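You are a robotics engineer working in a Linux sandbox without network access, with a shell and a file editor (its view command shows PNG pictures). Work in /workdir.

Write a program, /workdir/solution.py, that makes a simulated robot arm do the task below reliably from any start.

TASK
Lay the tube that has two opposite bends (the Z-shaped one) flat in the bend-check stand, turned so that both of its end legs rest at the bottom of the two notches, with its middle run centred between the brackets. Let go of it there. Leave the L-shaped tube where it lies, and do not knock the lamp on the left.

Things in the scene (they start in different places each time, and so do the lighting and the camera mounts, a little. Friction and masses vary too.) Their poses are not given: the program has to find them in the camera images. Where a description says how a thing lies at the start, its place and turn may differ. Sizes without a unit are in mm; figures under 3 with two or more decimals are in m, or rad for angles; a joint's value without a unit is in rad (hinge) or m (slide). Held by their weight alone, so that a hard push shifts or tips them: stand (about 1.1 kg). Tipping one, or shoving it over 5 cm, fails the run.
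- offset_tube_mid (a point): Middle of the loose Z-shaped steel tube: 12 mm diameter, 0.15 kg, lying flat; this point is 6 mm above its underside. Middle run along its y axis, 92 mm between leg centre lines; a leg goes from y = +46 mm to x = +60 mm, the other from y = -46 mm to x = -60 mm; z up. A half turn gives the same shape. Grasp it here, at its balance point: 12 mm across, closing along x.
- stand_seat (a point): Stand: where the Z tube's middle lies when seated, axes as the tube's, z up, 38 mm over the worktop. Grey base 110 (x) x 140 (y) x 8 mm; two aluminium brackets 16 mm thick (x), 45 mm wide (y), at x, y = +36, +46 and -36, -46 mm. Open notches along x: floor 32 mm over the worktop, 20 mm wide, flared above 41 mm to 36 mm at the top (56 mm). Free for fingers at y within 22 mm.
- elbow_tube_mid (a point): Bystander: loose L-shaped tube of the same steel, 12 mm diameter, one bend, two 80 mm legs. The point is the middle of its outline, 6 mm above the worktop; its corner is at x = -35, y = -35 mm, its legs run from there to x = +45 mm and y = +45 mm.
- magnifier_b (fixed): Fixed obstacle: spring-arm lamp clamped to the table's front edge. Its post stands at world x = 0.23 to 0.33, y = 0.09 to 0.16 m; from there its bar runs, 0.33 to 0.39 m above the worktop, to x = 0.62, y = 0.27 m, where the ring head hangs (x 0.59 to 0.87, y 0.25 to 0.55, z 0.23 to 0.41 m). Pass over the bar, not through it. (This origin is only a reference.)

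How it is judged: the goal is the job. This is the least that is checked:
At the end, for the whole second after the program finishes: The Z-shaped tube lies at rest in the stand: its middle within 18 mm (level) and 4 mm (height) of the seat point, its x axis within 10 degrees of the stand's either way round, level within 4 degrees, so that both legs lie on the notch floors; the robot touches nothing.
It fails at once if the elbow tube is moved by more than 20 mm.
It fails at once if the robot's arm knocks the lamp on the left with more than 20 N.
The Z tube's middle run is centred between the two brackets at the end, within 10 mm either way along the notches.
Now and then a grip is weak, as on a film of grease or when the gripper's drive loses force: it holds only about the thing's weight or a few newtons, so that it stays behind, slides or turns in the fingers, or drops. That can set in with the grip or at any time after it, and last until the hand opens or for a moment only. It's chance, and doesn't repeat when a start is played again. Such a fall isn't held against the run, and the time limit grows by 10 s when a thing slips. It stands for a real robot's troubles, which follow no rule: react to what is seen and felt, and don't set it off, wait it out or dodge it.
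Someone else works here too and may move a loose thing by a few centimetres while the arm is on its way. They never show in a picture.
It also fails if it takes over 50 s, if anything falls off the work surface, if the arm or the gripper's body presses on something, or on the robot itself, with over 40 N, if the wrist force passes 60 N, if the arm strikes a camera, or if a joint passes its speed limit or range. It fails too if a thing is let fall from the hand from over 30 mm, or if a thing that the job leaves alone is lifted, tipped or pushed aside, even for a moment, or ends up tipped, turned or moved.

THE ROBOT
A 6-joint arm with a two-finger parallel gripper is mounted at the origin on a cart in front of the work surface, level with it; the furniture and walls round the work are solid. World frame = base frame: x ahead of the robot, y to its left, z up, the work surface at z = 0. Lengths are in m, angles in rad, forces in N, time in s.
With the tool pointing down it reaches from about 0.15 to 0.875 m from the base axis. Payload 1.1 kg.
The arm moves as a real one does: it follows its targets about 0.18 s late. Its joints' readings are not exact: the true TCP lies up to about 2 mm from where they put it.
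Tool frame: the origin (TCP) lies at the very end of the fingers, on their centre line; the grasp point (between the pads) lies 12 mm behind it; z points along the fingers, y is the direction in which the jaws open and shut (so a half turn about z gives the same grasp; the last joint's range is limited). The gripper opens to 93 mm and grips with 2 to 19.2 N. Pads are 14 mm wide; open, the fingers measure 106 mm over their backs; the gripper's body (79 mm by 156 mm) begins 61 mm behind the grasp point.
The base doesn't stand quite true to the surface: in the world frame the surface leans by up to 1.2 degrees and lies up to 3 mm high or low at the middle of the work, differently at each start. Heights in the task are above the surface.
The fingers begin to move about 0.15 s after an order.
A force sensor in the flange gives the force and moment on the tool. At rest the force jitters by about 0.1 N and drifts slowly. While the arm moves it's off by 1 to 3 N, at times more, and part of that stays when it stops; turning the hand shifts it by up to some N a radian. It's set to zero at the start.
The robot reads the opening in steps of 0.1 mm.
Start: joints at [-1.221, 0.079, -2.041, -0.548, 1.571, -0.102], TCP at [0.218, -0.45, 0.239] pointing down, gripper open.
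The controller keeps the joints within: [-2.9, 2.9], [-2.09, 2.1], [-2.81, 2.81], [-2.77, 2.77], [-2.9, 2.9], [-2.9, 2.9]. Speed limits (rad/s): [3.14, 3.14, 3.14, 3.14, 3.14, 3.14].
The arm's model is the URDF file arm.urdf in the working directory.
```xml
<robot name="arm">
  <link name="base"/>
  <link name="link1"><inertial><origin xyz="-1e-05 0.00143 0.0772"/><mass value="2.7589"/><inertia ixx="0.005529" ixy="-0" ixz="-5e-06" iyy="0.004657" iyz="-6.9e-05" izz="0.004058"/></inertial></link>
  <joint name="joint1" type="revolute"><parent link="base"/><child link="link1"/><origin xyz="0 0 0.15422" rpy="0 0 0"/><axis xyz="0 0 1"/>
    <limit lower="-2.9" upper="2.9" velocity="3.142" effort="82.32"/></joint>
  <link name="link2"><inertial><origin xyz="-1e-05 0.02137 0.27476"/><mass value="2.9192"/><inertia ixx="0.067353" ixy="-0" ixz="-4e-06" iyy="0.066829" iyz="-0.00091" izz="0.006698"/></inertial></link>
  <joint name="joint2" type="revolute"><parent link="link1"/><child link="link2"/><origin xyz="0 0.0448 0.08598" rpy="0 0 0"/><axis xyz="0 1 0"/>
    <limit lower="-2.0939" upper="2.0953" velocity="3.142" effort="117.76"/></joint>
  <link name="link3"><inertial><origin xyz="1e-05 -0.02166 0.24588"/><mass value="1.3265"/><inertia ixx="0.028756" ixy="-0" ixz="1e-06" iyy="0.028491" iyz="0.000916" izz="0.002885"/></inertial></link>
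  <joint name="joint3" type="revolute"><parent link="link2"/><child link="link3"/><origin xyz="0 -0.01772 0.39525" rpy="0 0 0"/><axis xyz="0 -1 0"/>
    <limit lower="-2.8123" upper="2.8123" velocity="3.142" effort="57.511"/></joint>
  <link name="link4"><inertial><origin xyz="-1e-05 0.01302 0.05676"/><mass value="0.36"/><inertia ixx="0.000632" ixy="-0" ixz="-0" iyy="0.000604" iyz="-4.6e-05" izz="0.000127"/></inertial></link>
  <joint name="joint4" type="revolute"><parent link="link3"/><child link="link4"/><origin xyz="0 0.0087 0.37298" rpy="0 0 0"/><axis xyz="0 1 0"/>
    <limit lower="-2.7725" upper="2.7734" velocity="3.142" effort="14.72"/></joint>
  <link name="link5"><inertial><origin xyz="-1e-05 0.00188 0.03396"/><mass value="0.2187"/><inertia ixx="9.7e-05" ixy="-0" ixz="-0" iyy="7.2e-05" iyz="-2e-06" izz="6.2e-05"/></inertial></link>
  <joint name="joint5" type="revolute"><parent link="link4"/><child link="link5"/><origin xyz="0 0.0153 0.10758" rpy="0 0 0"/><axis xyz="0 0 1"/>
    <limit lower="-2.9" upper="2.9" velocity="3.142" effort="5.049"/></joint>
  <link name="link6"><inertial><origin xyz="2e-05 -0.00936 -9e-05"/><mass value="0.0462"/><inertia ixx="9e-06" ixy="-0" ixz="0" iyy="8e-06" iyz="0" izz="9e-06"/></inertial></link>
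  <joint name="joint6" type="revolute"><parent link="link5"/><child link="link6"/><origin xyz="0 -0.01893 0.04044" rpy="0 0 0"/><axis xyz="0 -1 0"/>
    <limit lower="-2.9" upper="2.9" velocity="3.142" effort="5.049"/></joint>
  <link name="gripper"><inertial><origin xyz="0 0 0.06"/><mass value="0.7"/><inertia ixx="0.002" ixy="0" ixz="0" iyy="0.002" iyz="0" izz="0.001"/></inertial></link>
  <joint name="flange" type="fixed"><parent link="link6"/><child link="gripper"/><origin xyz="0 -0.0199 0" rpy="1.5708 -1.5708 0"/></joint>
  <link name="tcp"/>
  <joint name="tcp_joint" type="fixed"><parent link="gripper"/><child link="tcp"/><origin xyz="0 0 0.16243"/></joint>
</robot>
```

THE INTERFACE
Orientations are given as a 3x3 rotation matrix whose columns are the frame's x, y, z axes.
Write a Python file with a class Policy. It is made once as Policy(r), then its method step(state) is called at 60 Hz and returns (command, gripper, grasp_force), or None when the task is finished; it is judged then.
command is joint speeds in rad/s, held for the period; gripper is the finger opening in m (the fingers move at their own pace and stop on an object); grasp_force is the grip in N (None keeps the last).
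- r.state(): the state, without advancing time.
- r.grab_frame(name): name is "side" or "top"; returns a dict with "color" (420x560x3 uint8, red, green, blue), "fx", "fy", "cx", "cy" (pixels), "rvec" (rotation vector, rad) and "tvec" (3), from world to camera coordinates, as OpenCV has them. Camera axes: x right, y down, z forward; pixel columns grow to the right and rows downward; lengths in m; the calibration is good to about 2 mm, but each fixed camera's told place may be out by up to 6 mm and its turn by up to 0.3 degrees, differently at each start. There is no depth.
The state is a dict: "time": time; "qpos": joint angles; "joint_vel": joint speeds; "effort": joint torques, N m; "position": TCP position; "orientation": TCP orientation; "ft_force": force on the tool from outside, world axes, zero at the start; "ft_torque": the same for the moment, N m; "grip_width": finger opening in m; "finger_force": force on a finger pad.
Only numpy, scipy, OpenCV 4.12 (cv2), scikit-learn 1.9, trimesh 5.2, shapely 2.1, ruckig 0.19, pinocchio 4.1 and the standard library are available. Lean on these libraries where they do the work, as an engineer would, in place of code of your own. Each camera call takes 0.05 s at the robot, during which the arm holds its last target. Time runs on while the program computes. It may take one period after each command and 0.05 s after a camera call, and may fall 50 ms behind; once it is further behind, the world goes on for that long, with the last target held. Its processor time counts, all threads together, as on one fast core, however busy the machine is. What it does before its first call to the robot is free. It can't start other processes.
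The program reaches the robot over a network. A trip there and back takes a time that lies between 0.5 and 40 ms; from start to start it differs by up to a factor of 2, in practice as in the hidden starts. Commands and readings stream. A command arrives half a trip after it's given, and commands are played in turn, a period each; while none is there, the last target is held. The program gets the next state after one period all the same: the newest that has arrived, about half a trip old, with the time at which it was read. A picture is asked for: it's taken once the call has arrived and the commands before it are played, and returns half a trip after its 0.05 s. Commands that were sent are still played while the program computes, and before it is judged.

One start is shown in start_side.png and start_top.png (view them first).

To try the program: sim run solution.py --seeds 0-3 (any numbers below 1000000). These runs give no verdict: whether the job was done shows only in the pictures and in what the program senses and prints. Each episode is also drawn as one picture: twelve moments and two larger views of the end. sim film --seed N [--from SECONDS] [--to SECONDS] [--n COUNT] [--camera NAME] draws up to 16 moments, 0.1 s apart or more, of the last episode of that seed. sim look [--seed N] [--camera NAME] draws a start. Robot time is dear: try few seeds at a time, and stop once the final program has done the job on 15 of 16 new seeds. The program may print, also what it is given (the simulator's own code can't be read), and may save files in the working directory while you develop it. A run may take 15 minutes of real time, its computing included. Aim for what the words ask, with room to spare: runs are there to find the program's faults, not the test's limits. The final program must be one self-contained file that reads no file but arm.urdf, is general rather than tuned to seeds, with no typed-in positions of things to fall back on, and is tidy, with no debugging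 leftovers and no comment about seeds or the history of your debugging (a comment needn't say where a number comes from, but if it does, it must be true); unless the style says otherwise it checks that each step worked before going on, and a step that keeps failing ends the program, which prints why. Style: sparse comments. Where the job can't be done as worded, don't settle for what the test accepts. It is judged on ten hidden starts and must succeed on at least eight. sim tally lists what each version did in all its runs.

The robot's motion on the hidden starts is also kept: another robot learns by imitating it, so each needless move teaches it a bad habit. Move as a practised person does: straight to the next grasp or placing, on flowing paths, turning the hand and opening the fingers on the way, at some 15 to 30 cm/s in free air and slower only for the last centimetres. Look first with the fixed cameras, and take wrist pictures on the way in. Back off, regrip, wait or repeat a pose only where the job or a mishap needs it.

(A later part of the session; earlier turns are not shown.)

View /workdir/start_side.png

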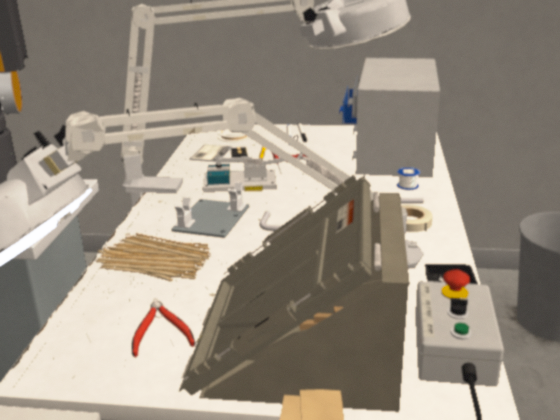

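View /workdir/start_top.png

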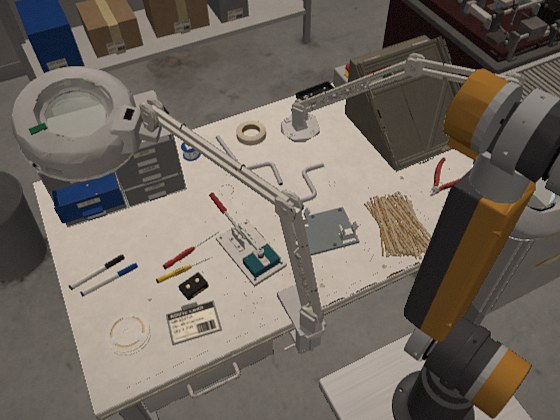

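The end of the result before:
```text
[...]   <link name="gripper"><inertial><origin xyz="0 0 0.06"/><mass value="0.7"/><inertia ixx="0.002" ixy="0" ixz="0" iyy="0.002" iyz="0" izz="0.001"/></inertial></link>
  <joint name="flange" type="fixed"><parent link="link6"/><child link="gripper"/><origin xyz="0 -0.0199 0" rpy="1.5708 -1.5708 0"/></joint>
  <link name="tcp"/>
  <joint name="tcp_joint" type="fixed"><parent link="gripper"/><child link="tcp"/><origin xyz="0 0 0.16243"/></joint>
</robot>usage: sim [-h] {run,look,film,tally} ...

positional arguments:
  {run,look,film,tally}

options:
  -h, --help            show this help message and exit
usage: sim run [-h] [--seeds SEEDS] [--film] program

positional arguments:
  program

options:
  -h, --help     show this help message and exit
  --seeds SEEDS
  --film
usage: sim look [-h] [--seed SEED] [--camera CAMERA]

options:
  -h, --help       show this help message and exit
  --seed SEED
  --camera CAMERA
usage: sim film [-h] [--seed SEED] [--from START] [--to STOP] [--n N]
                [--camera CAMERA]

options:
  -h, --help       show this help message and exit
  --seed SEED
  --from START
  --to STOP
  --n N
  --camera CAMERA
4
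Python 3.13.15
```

```bash
cd /workdir; mkdir -p data; cat > grab.py <<'E'
import numpy as np, pickle, time, os
class Policy:
    def __init__(s,r):
        s.r=r
    def step(s,st):
        d={'st':st}
        for n in ('top','side'):
            d[n]=s.r.grab_frame(n)
        d['top2']=s.r.grab_frame('top')
        fn='/workdir/data/g_%d.pkl'%time.time_ns()
        pickle.dump(d,open(fn,'wb'))
        print(fn,{k:v for k,v in d['top'].items() if k!='color'},{k:v for k,v in d['side'].items() if k!='color'})
        return None
E
time sim run grab.py --seeds 0-7; ls data pics; sim look --seed 1; sim look --seed 1 --camera foo
```

```text
seed 0: ran (1.49 s)
  peaks (forces smoothed over 0.04 s; joint_speed as a share of its limit): {'wrist_N': 0.03, 'joint_speed': 0.0}
  printed:
    /workdir/data/g_1799216835973553736.pkl {'fx': 521.7372904224122, 'fy': 521.7372904224122, 'cx': 281.29025085394085, 'cy': 209.9458212055237, 'rvec': array([ 1.41644227, -2.26959961,  0.78347438]), 'tvec': array([0.30674615, 0.38012966, 0.9812037 ])} {'fx': 649.284333821511, 'fy': 649.284333821511, 'cx': 275.6443042604662, 'cy': 209.12732264580285, 'rvec': array([ 2.00733168,  0.12412876, -0.10629644]), 'tvec': array([-0.56912002, -0.02953109,  1.3418671 ])}
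seed 1: ran (1.48 s)
  peaks (forces smoothed over 0.04 s; joint_speed as a share of its limit): {'wrist_N': 0.03, 'joint_speed': 0.0}
  printed:
    /workdir/data/g_1799216836142419448.pkl {'fx': 521.7372904224122, 'fy': 521.7372904224122, 'cx': 281.29025085394085, 'cy': 209.9458212055237, 'rvec': array([ 1.37854862, -2.32883111,  0.77088355]), 'tvec': array([0.30059211, 0.3541837 , 0.99098504])} {'fx': 649.284333821511, 'fy': 649.284333821511, 'cx': 275.6443042604662, 'cy': 209.12732264580285, 'rvec': array([ 2.04877518,  0.14205327, -0.12432454]), 'tvec': array([-0.56868723, -0.05518481,  1.35934991])}
seed 2: ran (1.48 s)
  peaks (forces smoothed over 0.04 s; joint_speed as a share of its limit): {'wrist_N': 0.02, 'joint_speed': 0.0}
  printed:
    /workdir/data/g_1799216836023024412.pkl {'fx': 521.7372904224122, 'fy': 521.7372904224122, 'cx': 281.29025085394085, 'cy': 209.9458212055237, 'rvec': array([ 1.37675133, -2.29134926,  0.75370015]), 'tvec': array([0.3010306 , 0.36441306, 1.00265302])} {'fx': 649.284333821511, 'fy': 649.284333821511, 'cx': 275.6443042604662, 'cy': 209.12732264580285, 'rvec': array([ 2.00186798,  0.13415007, -0.0983176 ]), 'tvec': array([-0.59027371, -0.02013151,  1.35083158])}
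seed 3: ran (1.47 s)
  peaks (forces smoothed over 0.04 s; joint_speed as a share of its limit): {'wrist_N': 0.03, 'joint_speed': 0.0}
  printed:
    /workdir/data/g_1799216835859498873.pkl {'fx': 521.7372904224122, 'fy': 521.7372904224122, 'cx': 281.29025085394085, 'cy': 209.9458212055237, 'rvec': array([ 1.39509732, -2.27323672,  0.7791152 ]), 'tvec': array([0.29568083, 0.36833335, 0.98398734])} {'fx': 649.284333821511, 'fy': 649.284333821511, 'cx': 275.6443042604662, 'cy': 209.12732264580285, 'rvec': array([ 2.02741675,  0.17156658, -0.04300536]), 'tvec': array([-0.58600011, -0.07958811,  1.33379416])}
seed 4: ran (1.48 s)
  peaks (forces smoothed over 0.04 s; joint_speed as a share of its limit): {'wrist_N': 0.03, 'joint_speed': 0.0}
  printed:
    /workdir/data/g_1799216843912900311.pkl {'fx': 521.7372904224122, 'fy': 521.7372904224122, 'cx': 281.29025085394085, 'cy': 209.9458212055237, 'rvec': array([ 1.37809897, -2.29972176,  0.7898185 ]), 'tvec': array([0.30846992, 0.37515645, 0.97703843])} {'fx': 649.284333821511, 'fy': 649.284333821511, 'cx': 275.6443042604662, 'cy': 209.12732264580285, 'rvec': array([ 2.03297407,  0.15743186, -0.08614749]), 'tvec': array([-0.58285574, -0.04408956,  1.34776912])}
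seed 5: ran (1.48 s)
  peaks (forces smoothed over 0.04 s; joint_speed as a share of its limit): {'wrist_N': 0.05, 'joint_speed': 0.0}
  printed:
    /workdir/data/g_1799216844175338268.pkl {'fx': 521.7372904224122, 'fy': 521.7372904224122, 'cx': 281.29025085394085, 'cy': 209.9458212055237, 'rvec': array([ 1.3862887 , -2.27680719,  0.77161099]), 'tvec': array([0.29507738, 0.37679229, 1.005123  ])} {'fx': 649.284333821511, 'fy': 649.284333821511, 'cx': 275.6443042604662, 'cy': 209.12732264580285, 'rvec': array([ 1.99781417,  0.14717815, -0.11740832]), 'tvec': array([-0.57212711, -0.03267954,  1.36242867])}
seed 6: ran (1.47 s)
  peaks (forces smoothed over 0.04 s; joint_speed as a share of its limit): {'wrist_N': 0.03, 'joint_speed': 0.0}
  printed:
    /workdir/data/g_1799216844400675274.pkl {'fx': 521.7372904224122, 'fy': 521.7372904224122, 'cx': 281.29025085394085, 'cy': 209.9458212055237, 'rvec': array([ 1.47484245, -2.27239168,  0.76367003]), 'tvec': array([0.27024727, 0.38204826, 1.01101169])} {'fx': 649.284333821511, 'fy': 649.284333821511, 'cx': 275.6443042604662, 'cy': 209.12732264580285, 'rvec': array([ 2.02428551,  0.13592646, -0.09540578]), 'tvec': array([-0.5818124 , -0.03321942,  1.35662288])}
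seed 7: ran (1.49 s)
  peaks (forces smoothed over 0.04 s; joint_speed as a share of its limit): {'wrist_N': 0.02, 'joint_speed': 0.0}
  printed:
    /workdir/data/g_1799216843349710790.pkl {'fx': 521.7372904224122, 'fy': 521.7372904224122, 'cx': 281.29025085394085, 'cy': 209.9458212055237, 'rvec': array([ 1.32308993, -2.31516532,  0.79198653]), 'tvec': array([0.30077324, 0.35515377, 0.97589729])} {'fx': 649.284333821511, 'fy': 649.284333821511, 'cx': 275.6443042604662, 'cy': 209.12732264580285, 'rvec': array([ 1.98538912,  0.17106695, -0.06739832]), 'tvec': array([-0.56848216, -0.05598417,  1.35299865])}
8 run
data:
g_1799216835859498873.pkl
g_1799216835973553736.pkl
g_1799216836023024412.pkl
g_1799216836142419448.pkl
g_1799216843349710790.pkl
g_1799216843912900311.pkl
g_1799216844175338268.pkl
g_1799216844400675274.pkl

pics:
picture: /workdir/pics/look_1.png

real	0m22.979s
user	0m0.031s
sys	0m0.008s
refused: cameras: side, top
```

```bash
cd /workdir/data; i=0; for f in 5973553736 6142419448 6023024412 5859498873 43912900311 44175338268 44400675274 43349710790; do mv g_*$f.pkl s$i.pkl; i=$((i+1)); done; cd ..
cat > v.py <<'E'
import pickle,cv2,numpy as np
D=[pickle.load(open(f'data/s{i}.pkl','rb')) for i in range(8)]
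print(D[0]['st'])
for n in('top','side'):
    for d in D:
        f=d[n];R=cv2.Rodrigues(f['rvec'])[0];print(n,-R.T@f['tvec'])
print(np.std(D[0]['top']['color'].astype(float)-D[0]['top2']['color']))
def mos(ims,c): return np.vstack([np.hstack(ims[i:i+c]) for i in range(0,len(ims),c)])
cv2.imwrite('pics/top.png',mos([cv2.resize(d['top']['color'][90:290,190:410,::-1],None,fx=2.2,fy=2.2,interpolation=cv2.INTER_CUBIC) for d in D],4))
cv2.imwrite('pics/side.png',mos([cv2.resize(d['side']['color'][100:300,140:360,::-1],None,fx=2.2,fy=2.2,interpolation=cv2.INTER_CUBIC) for d in D],4))
cv2.imwrite('pics/full.png',mos([d[n]['color'][...,::-1] for n in('top','side') for d in D[1:4]],3))
E
python v.py
```

View /workdir/pics/top.png

View /workdir/pics/side.png

View /workdir/pics/full.png

```text
{'time': 0.0, 'qpos': array([-1.22131976,  0.07923005, -2.0404938 , -0.54761068,  1.57080292,
       -0.10236071]), 'joint_vel': array([ 4.12922806e-04, -5.36322390e-04, -6.18000187e-04, -1.37663447e-03,
       -1.62298663e-03, -3.13208827e-05]), 'effort': array([-0.01411179, -9.57955891,  9.58166395, -1.72463974, -0.01308587,
        0.02236617]), 'position': array([ 0.21824514, -0.44967471,  0.23814458]), 'orientation': array([[ 4.36618870e-01, -8.99646466e-01, -4.44707436e-04],
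       [-8.99645624e-01, -4.36619074e-01,  1.23950856e-03],
       [-1.30928724e-03, -1.41113726e-04, -9.99999133e-01]]), 'ft_force': array([0., 0., 0.]), 'ft_torque': array([-6.47303613e-05, -9.10776864e-04,  5.50938397e-04]), 'finger_force': 0.0, 'grip_width': 0.0931}
top [-0.14641263  0.40639109  1.007354  ]
top [-0.13040122  0.40798544  1.00717251]
top [-0.16431866  0.38513649  1.0263521 ]
top [-0.16555064  0.39311215  1.00468081]
top [-0.13338235  0.40960586  1.00246314]
top [-0.17132578  0.38801524  1.02927498]
top [-0.14916034  0.3841477   1.0350463 ]
top [-0.15555941  0.40100849  0.99195147]
side [ 0.74052345 -1.13741411  0.53225103]
side [ 0.76728663 -1.12580376  0.56402114]
side [ 0.7610556  -1.13914597  0.54471562]
side [ 0.72895588 -1.13712296  0.55164475]
side [ 0.7545992  -1.12312842  0.57210916]
side [ 0.77007884 -1.14506974  0.52953105]
side [ 0.7510605  -1.13921445  0.56403316]
side [ 0.7367679  -1.15928414  0.51975463]
2.153399496597355
```

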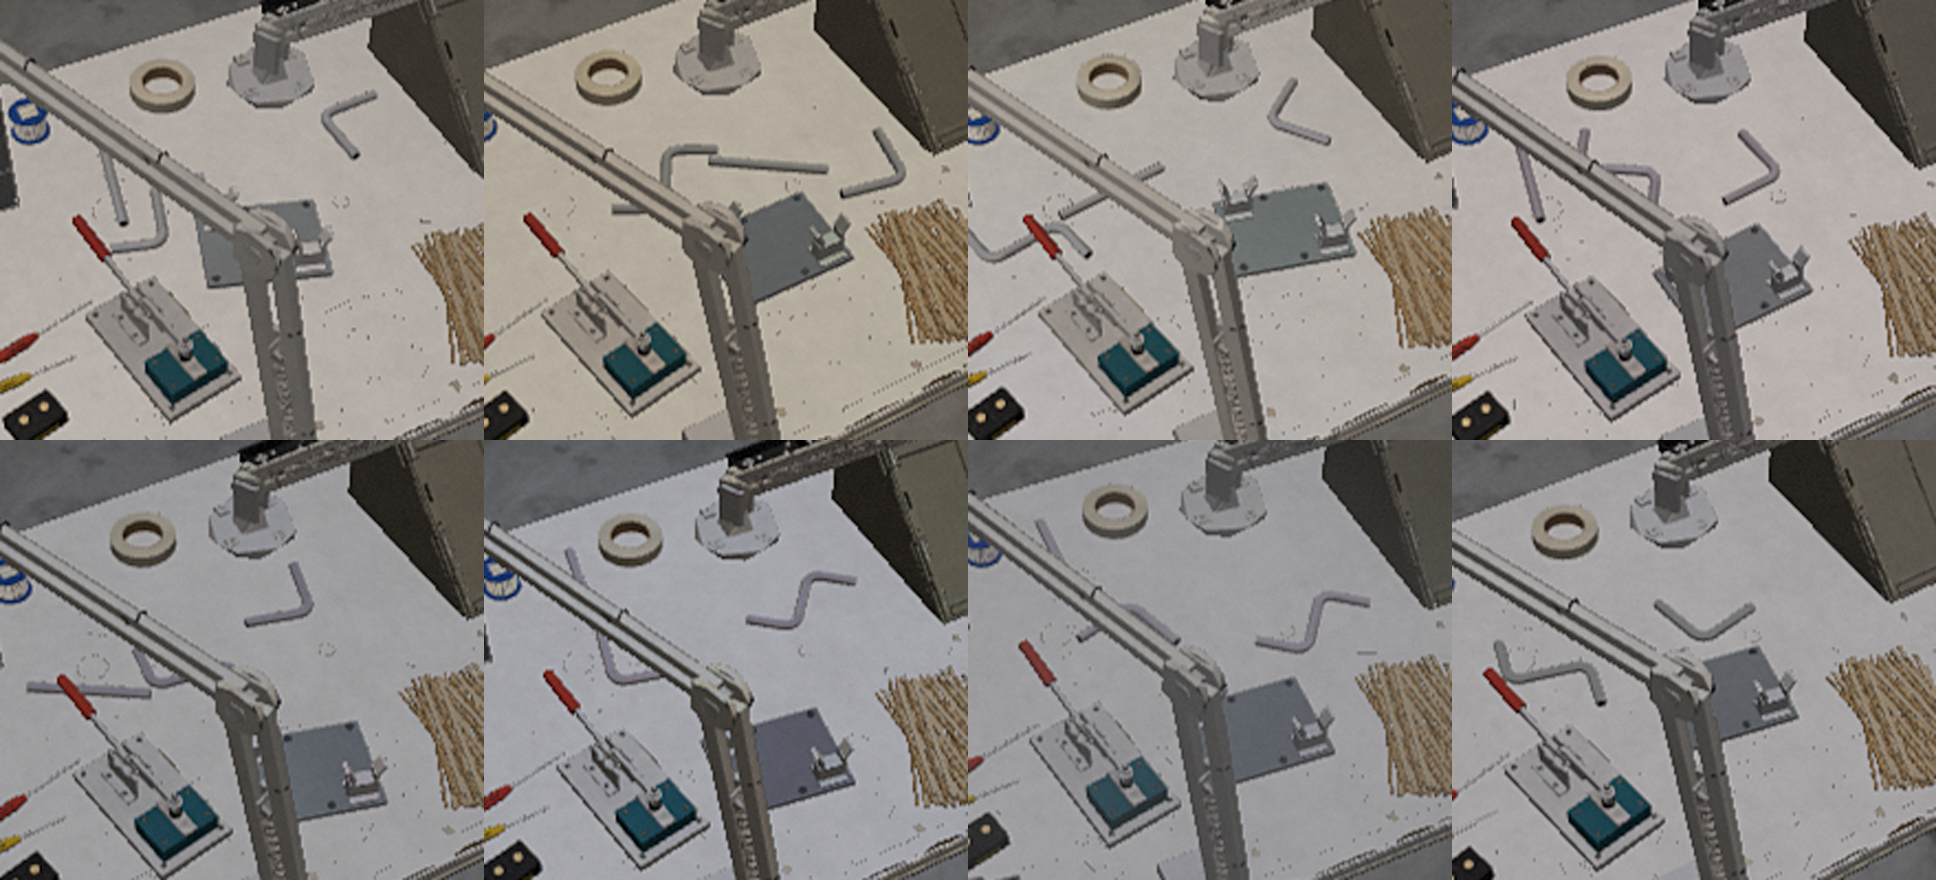

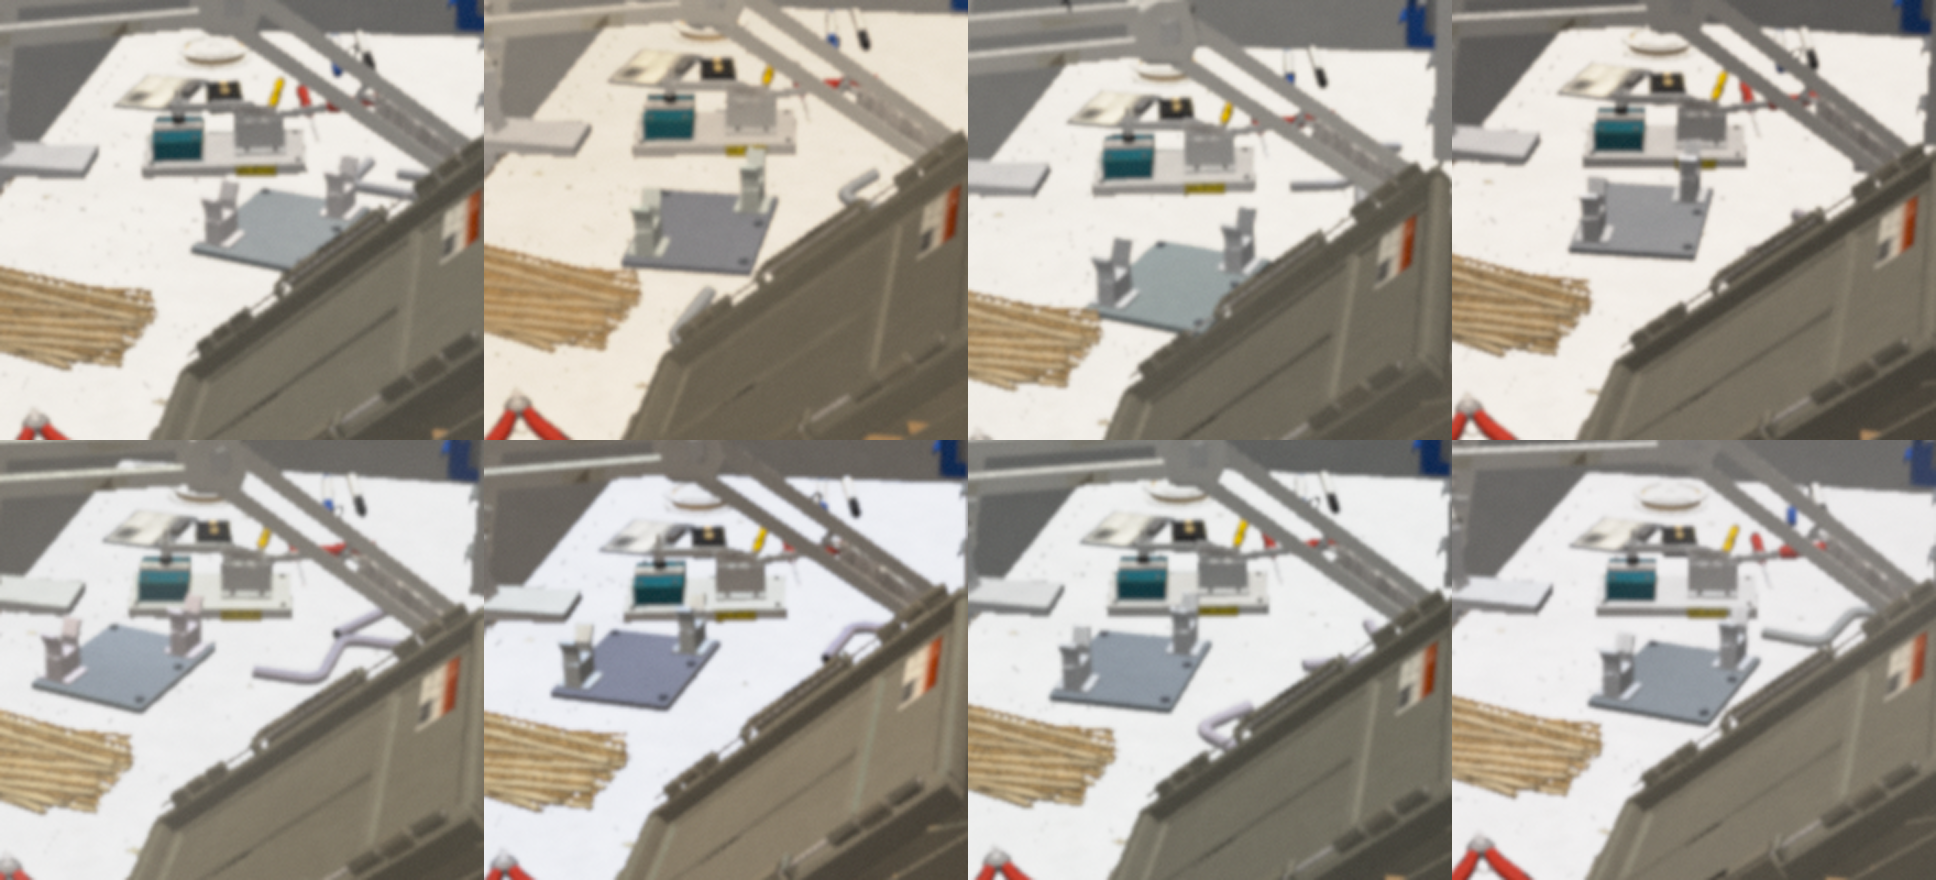

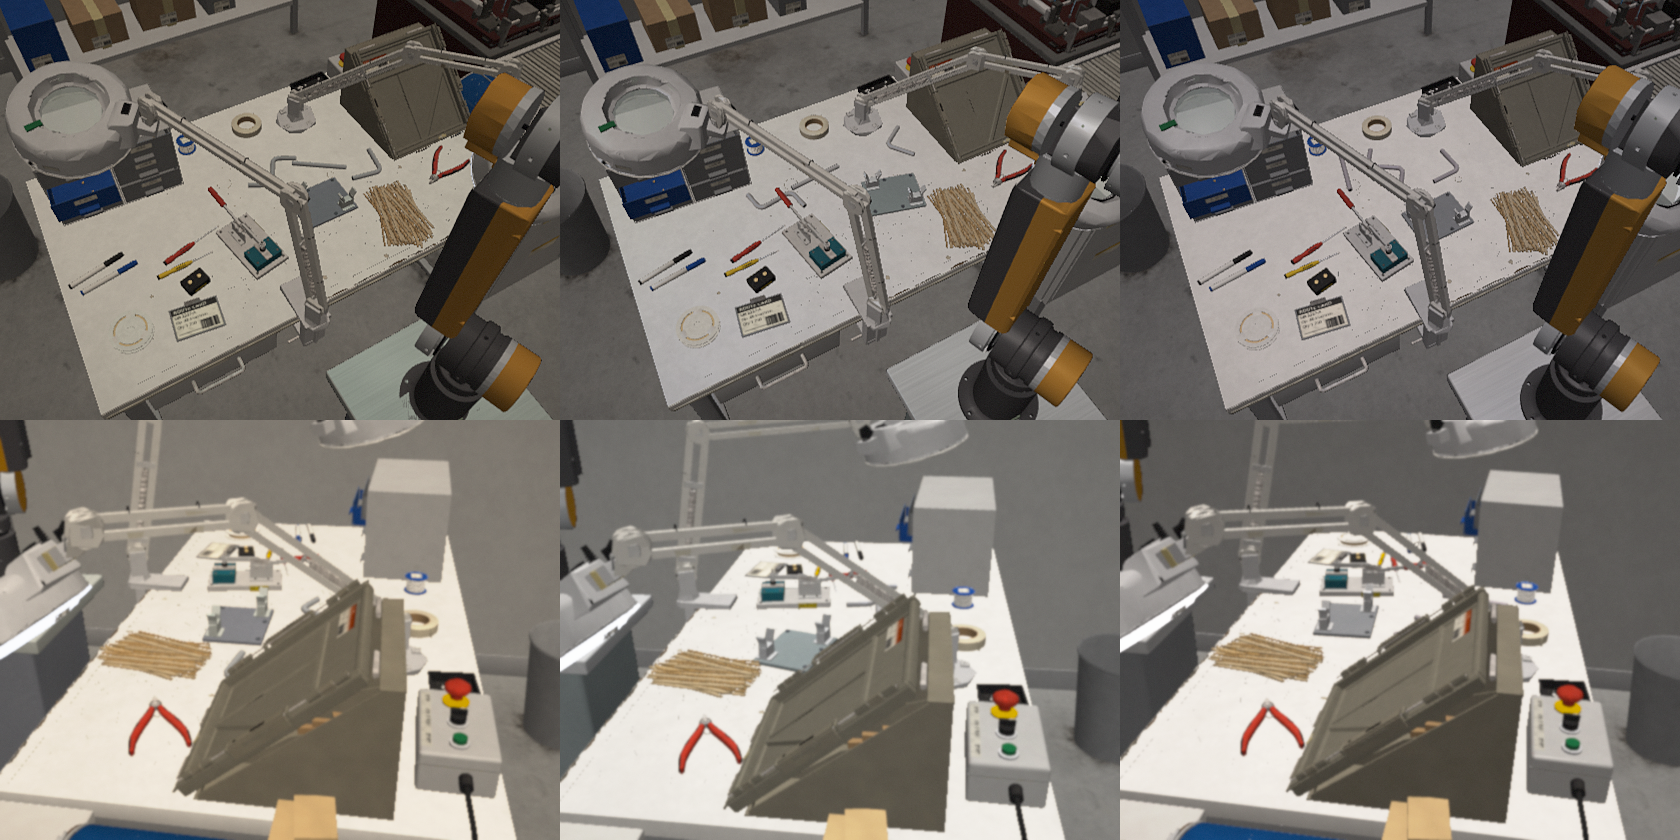

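```bash
cd /workdir; cat > runf.sh <<'E'
#!/bin/bash
# grab seeds one at a time so files can be named
for s in "$@"; do f=$(sim run grab.py --seeds $s | grep -o '/workdir/data/g_[0-9]*.pkl'); mv $f data/s$s.pkl; done
E
chmod +x runf.sh; sim run grab.py --seeds 8-31 > g.log; python - <<'E'
import re,os
t=open('/workdir/g.log').read()
for s,f in re.findall(r'seed (\d+): ran.*?(/workdir/data/g_\d+\.pkl)',t,re.S): os.rename(f,f'/workdir/data/s{s}.pkl')
E
cat > u.py <<'E'
import pickle,cv2,numpy as np
def load(i): return pickle.load(open(f'/workdir/data/s{i}.pkl','rb'))
def mos(ims,c):
    ims=list(ims)
    while len(ims)%c: ims.append(ims[0]*0)
    return np.vstack([np.hstack(ims[i:i+c]) for i in range(0,len(ims),c)])
def proj(f,P):
    R=cv2.Rodrigues(f['rvec'])[0];c=np.asarray(P)@R.T+f['tvec']
    return np.stack([f['fx']*c[...,0]/c[...,2]+f['cx'],f['fy']*c[...,1]/c[...,2]+f['cy']],-1)
def ortho(f,z,x0=.28,x1=.82,y0=-.36,y1=.28,res=.0012,grid=True):
    X,Y=np.meshgrid(np.arange(x1,x0,-res),np.arange(y1,y0,-res),indexing='ij')
    uv=proj(f,np.stack([X,Y,X*0+z],-1)).astype(np.float32)
    im=cv2.remap(f['color'][...,::-1].copy(),uv[...,0],uv[...,1],cv2.INTER_CUBIC)
    if grid:
      for x in np.arange(-1,1,.1):
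        for y in np.arange(-1,1,.1):
            cv2.circle(im,(int((y1-y)/res),int((x1-x)/res)),2,(0,0,255) if abs(y)>.01 and abs(x-.5)>.01 else (255,0,0),-1)
    return im
E
python - <<'E'
from u import *
for k in range(2):
    cv2.imwrite(f'pics/o{k}.png',mos([ortho(load(i)['top'],.006) for i in range(16*k,16*k+16)],4))
d=load(5)
cv2.imwrite('pics/big.png',np.vstack([cv2.resize(d[n]['color'][...,::-1],None,fx=2.5,fy=2.5,interpolation=cv2.INTER_CUBIC) for n in('top','side')]))
E
```

View /workdir/pics/o0.png

View /workdir/pics/o1.png

View /workdir/pics/big.png

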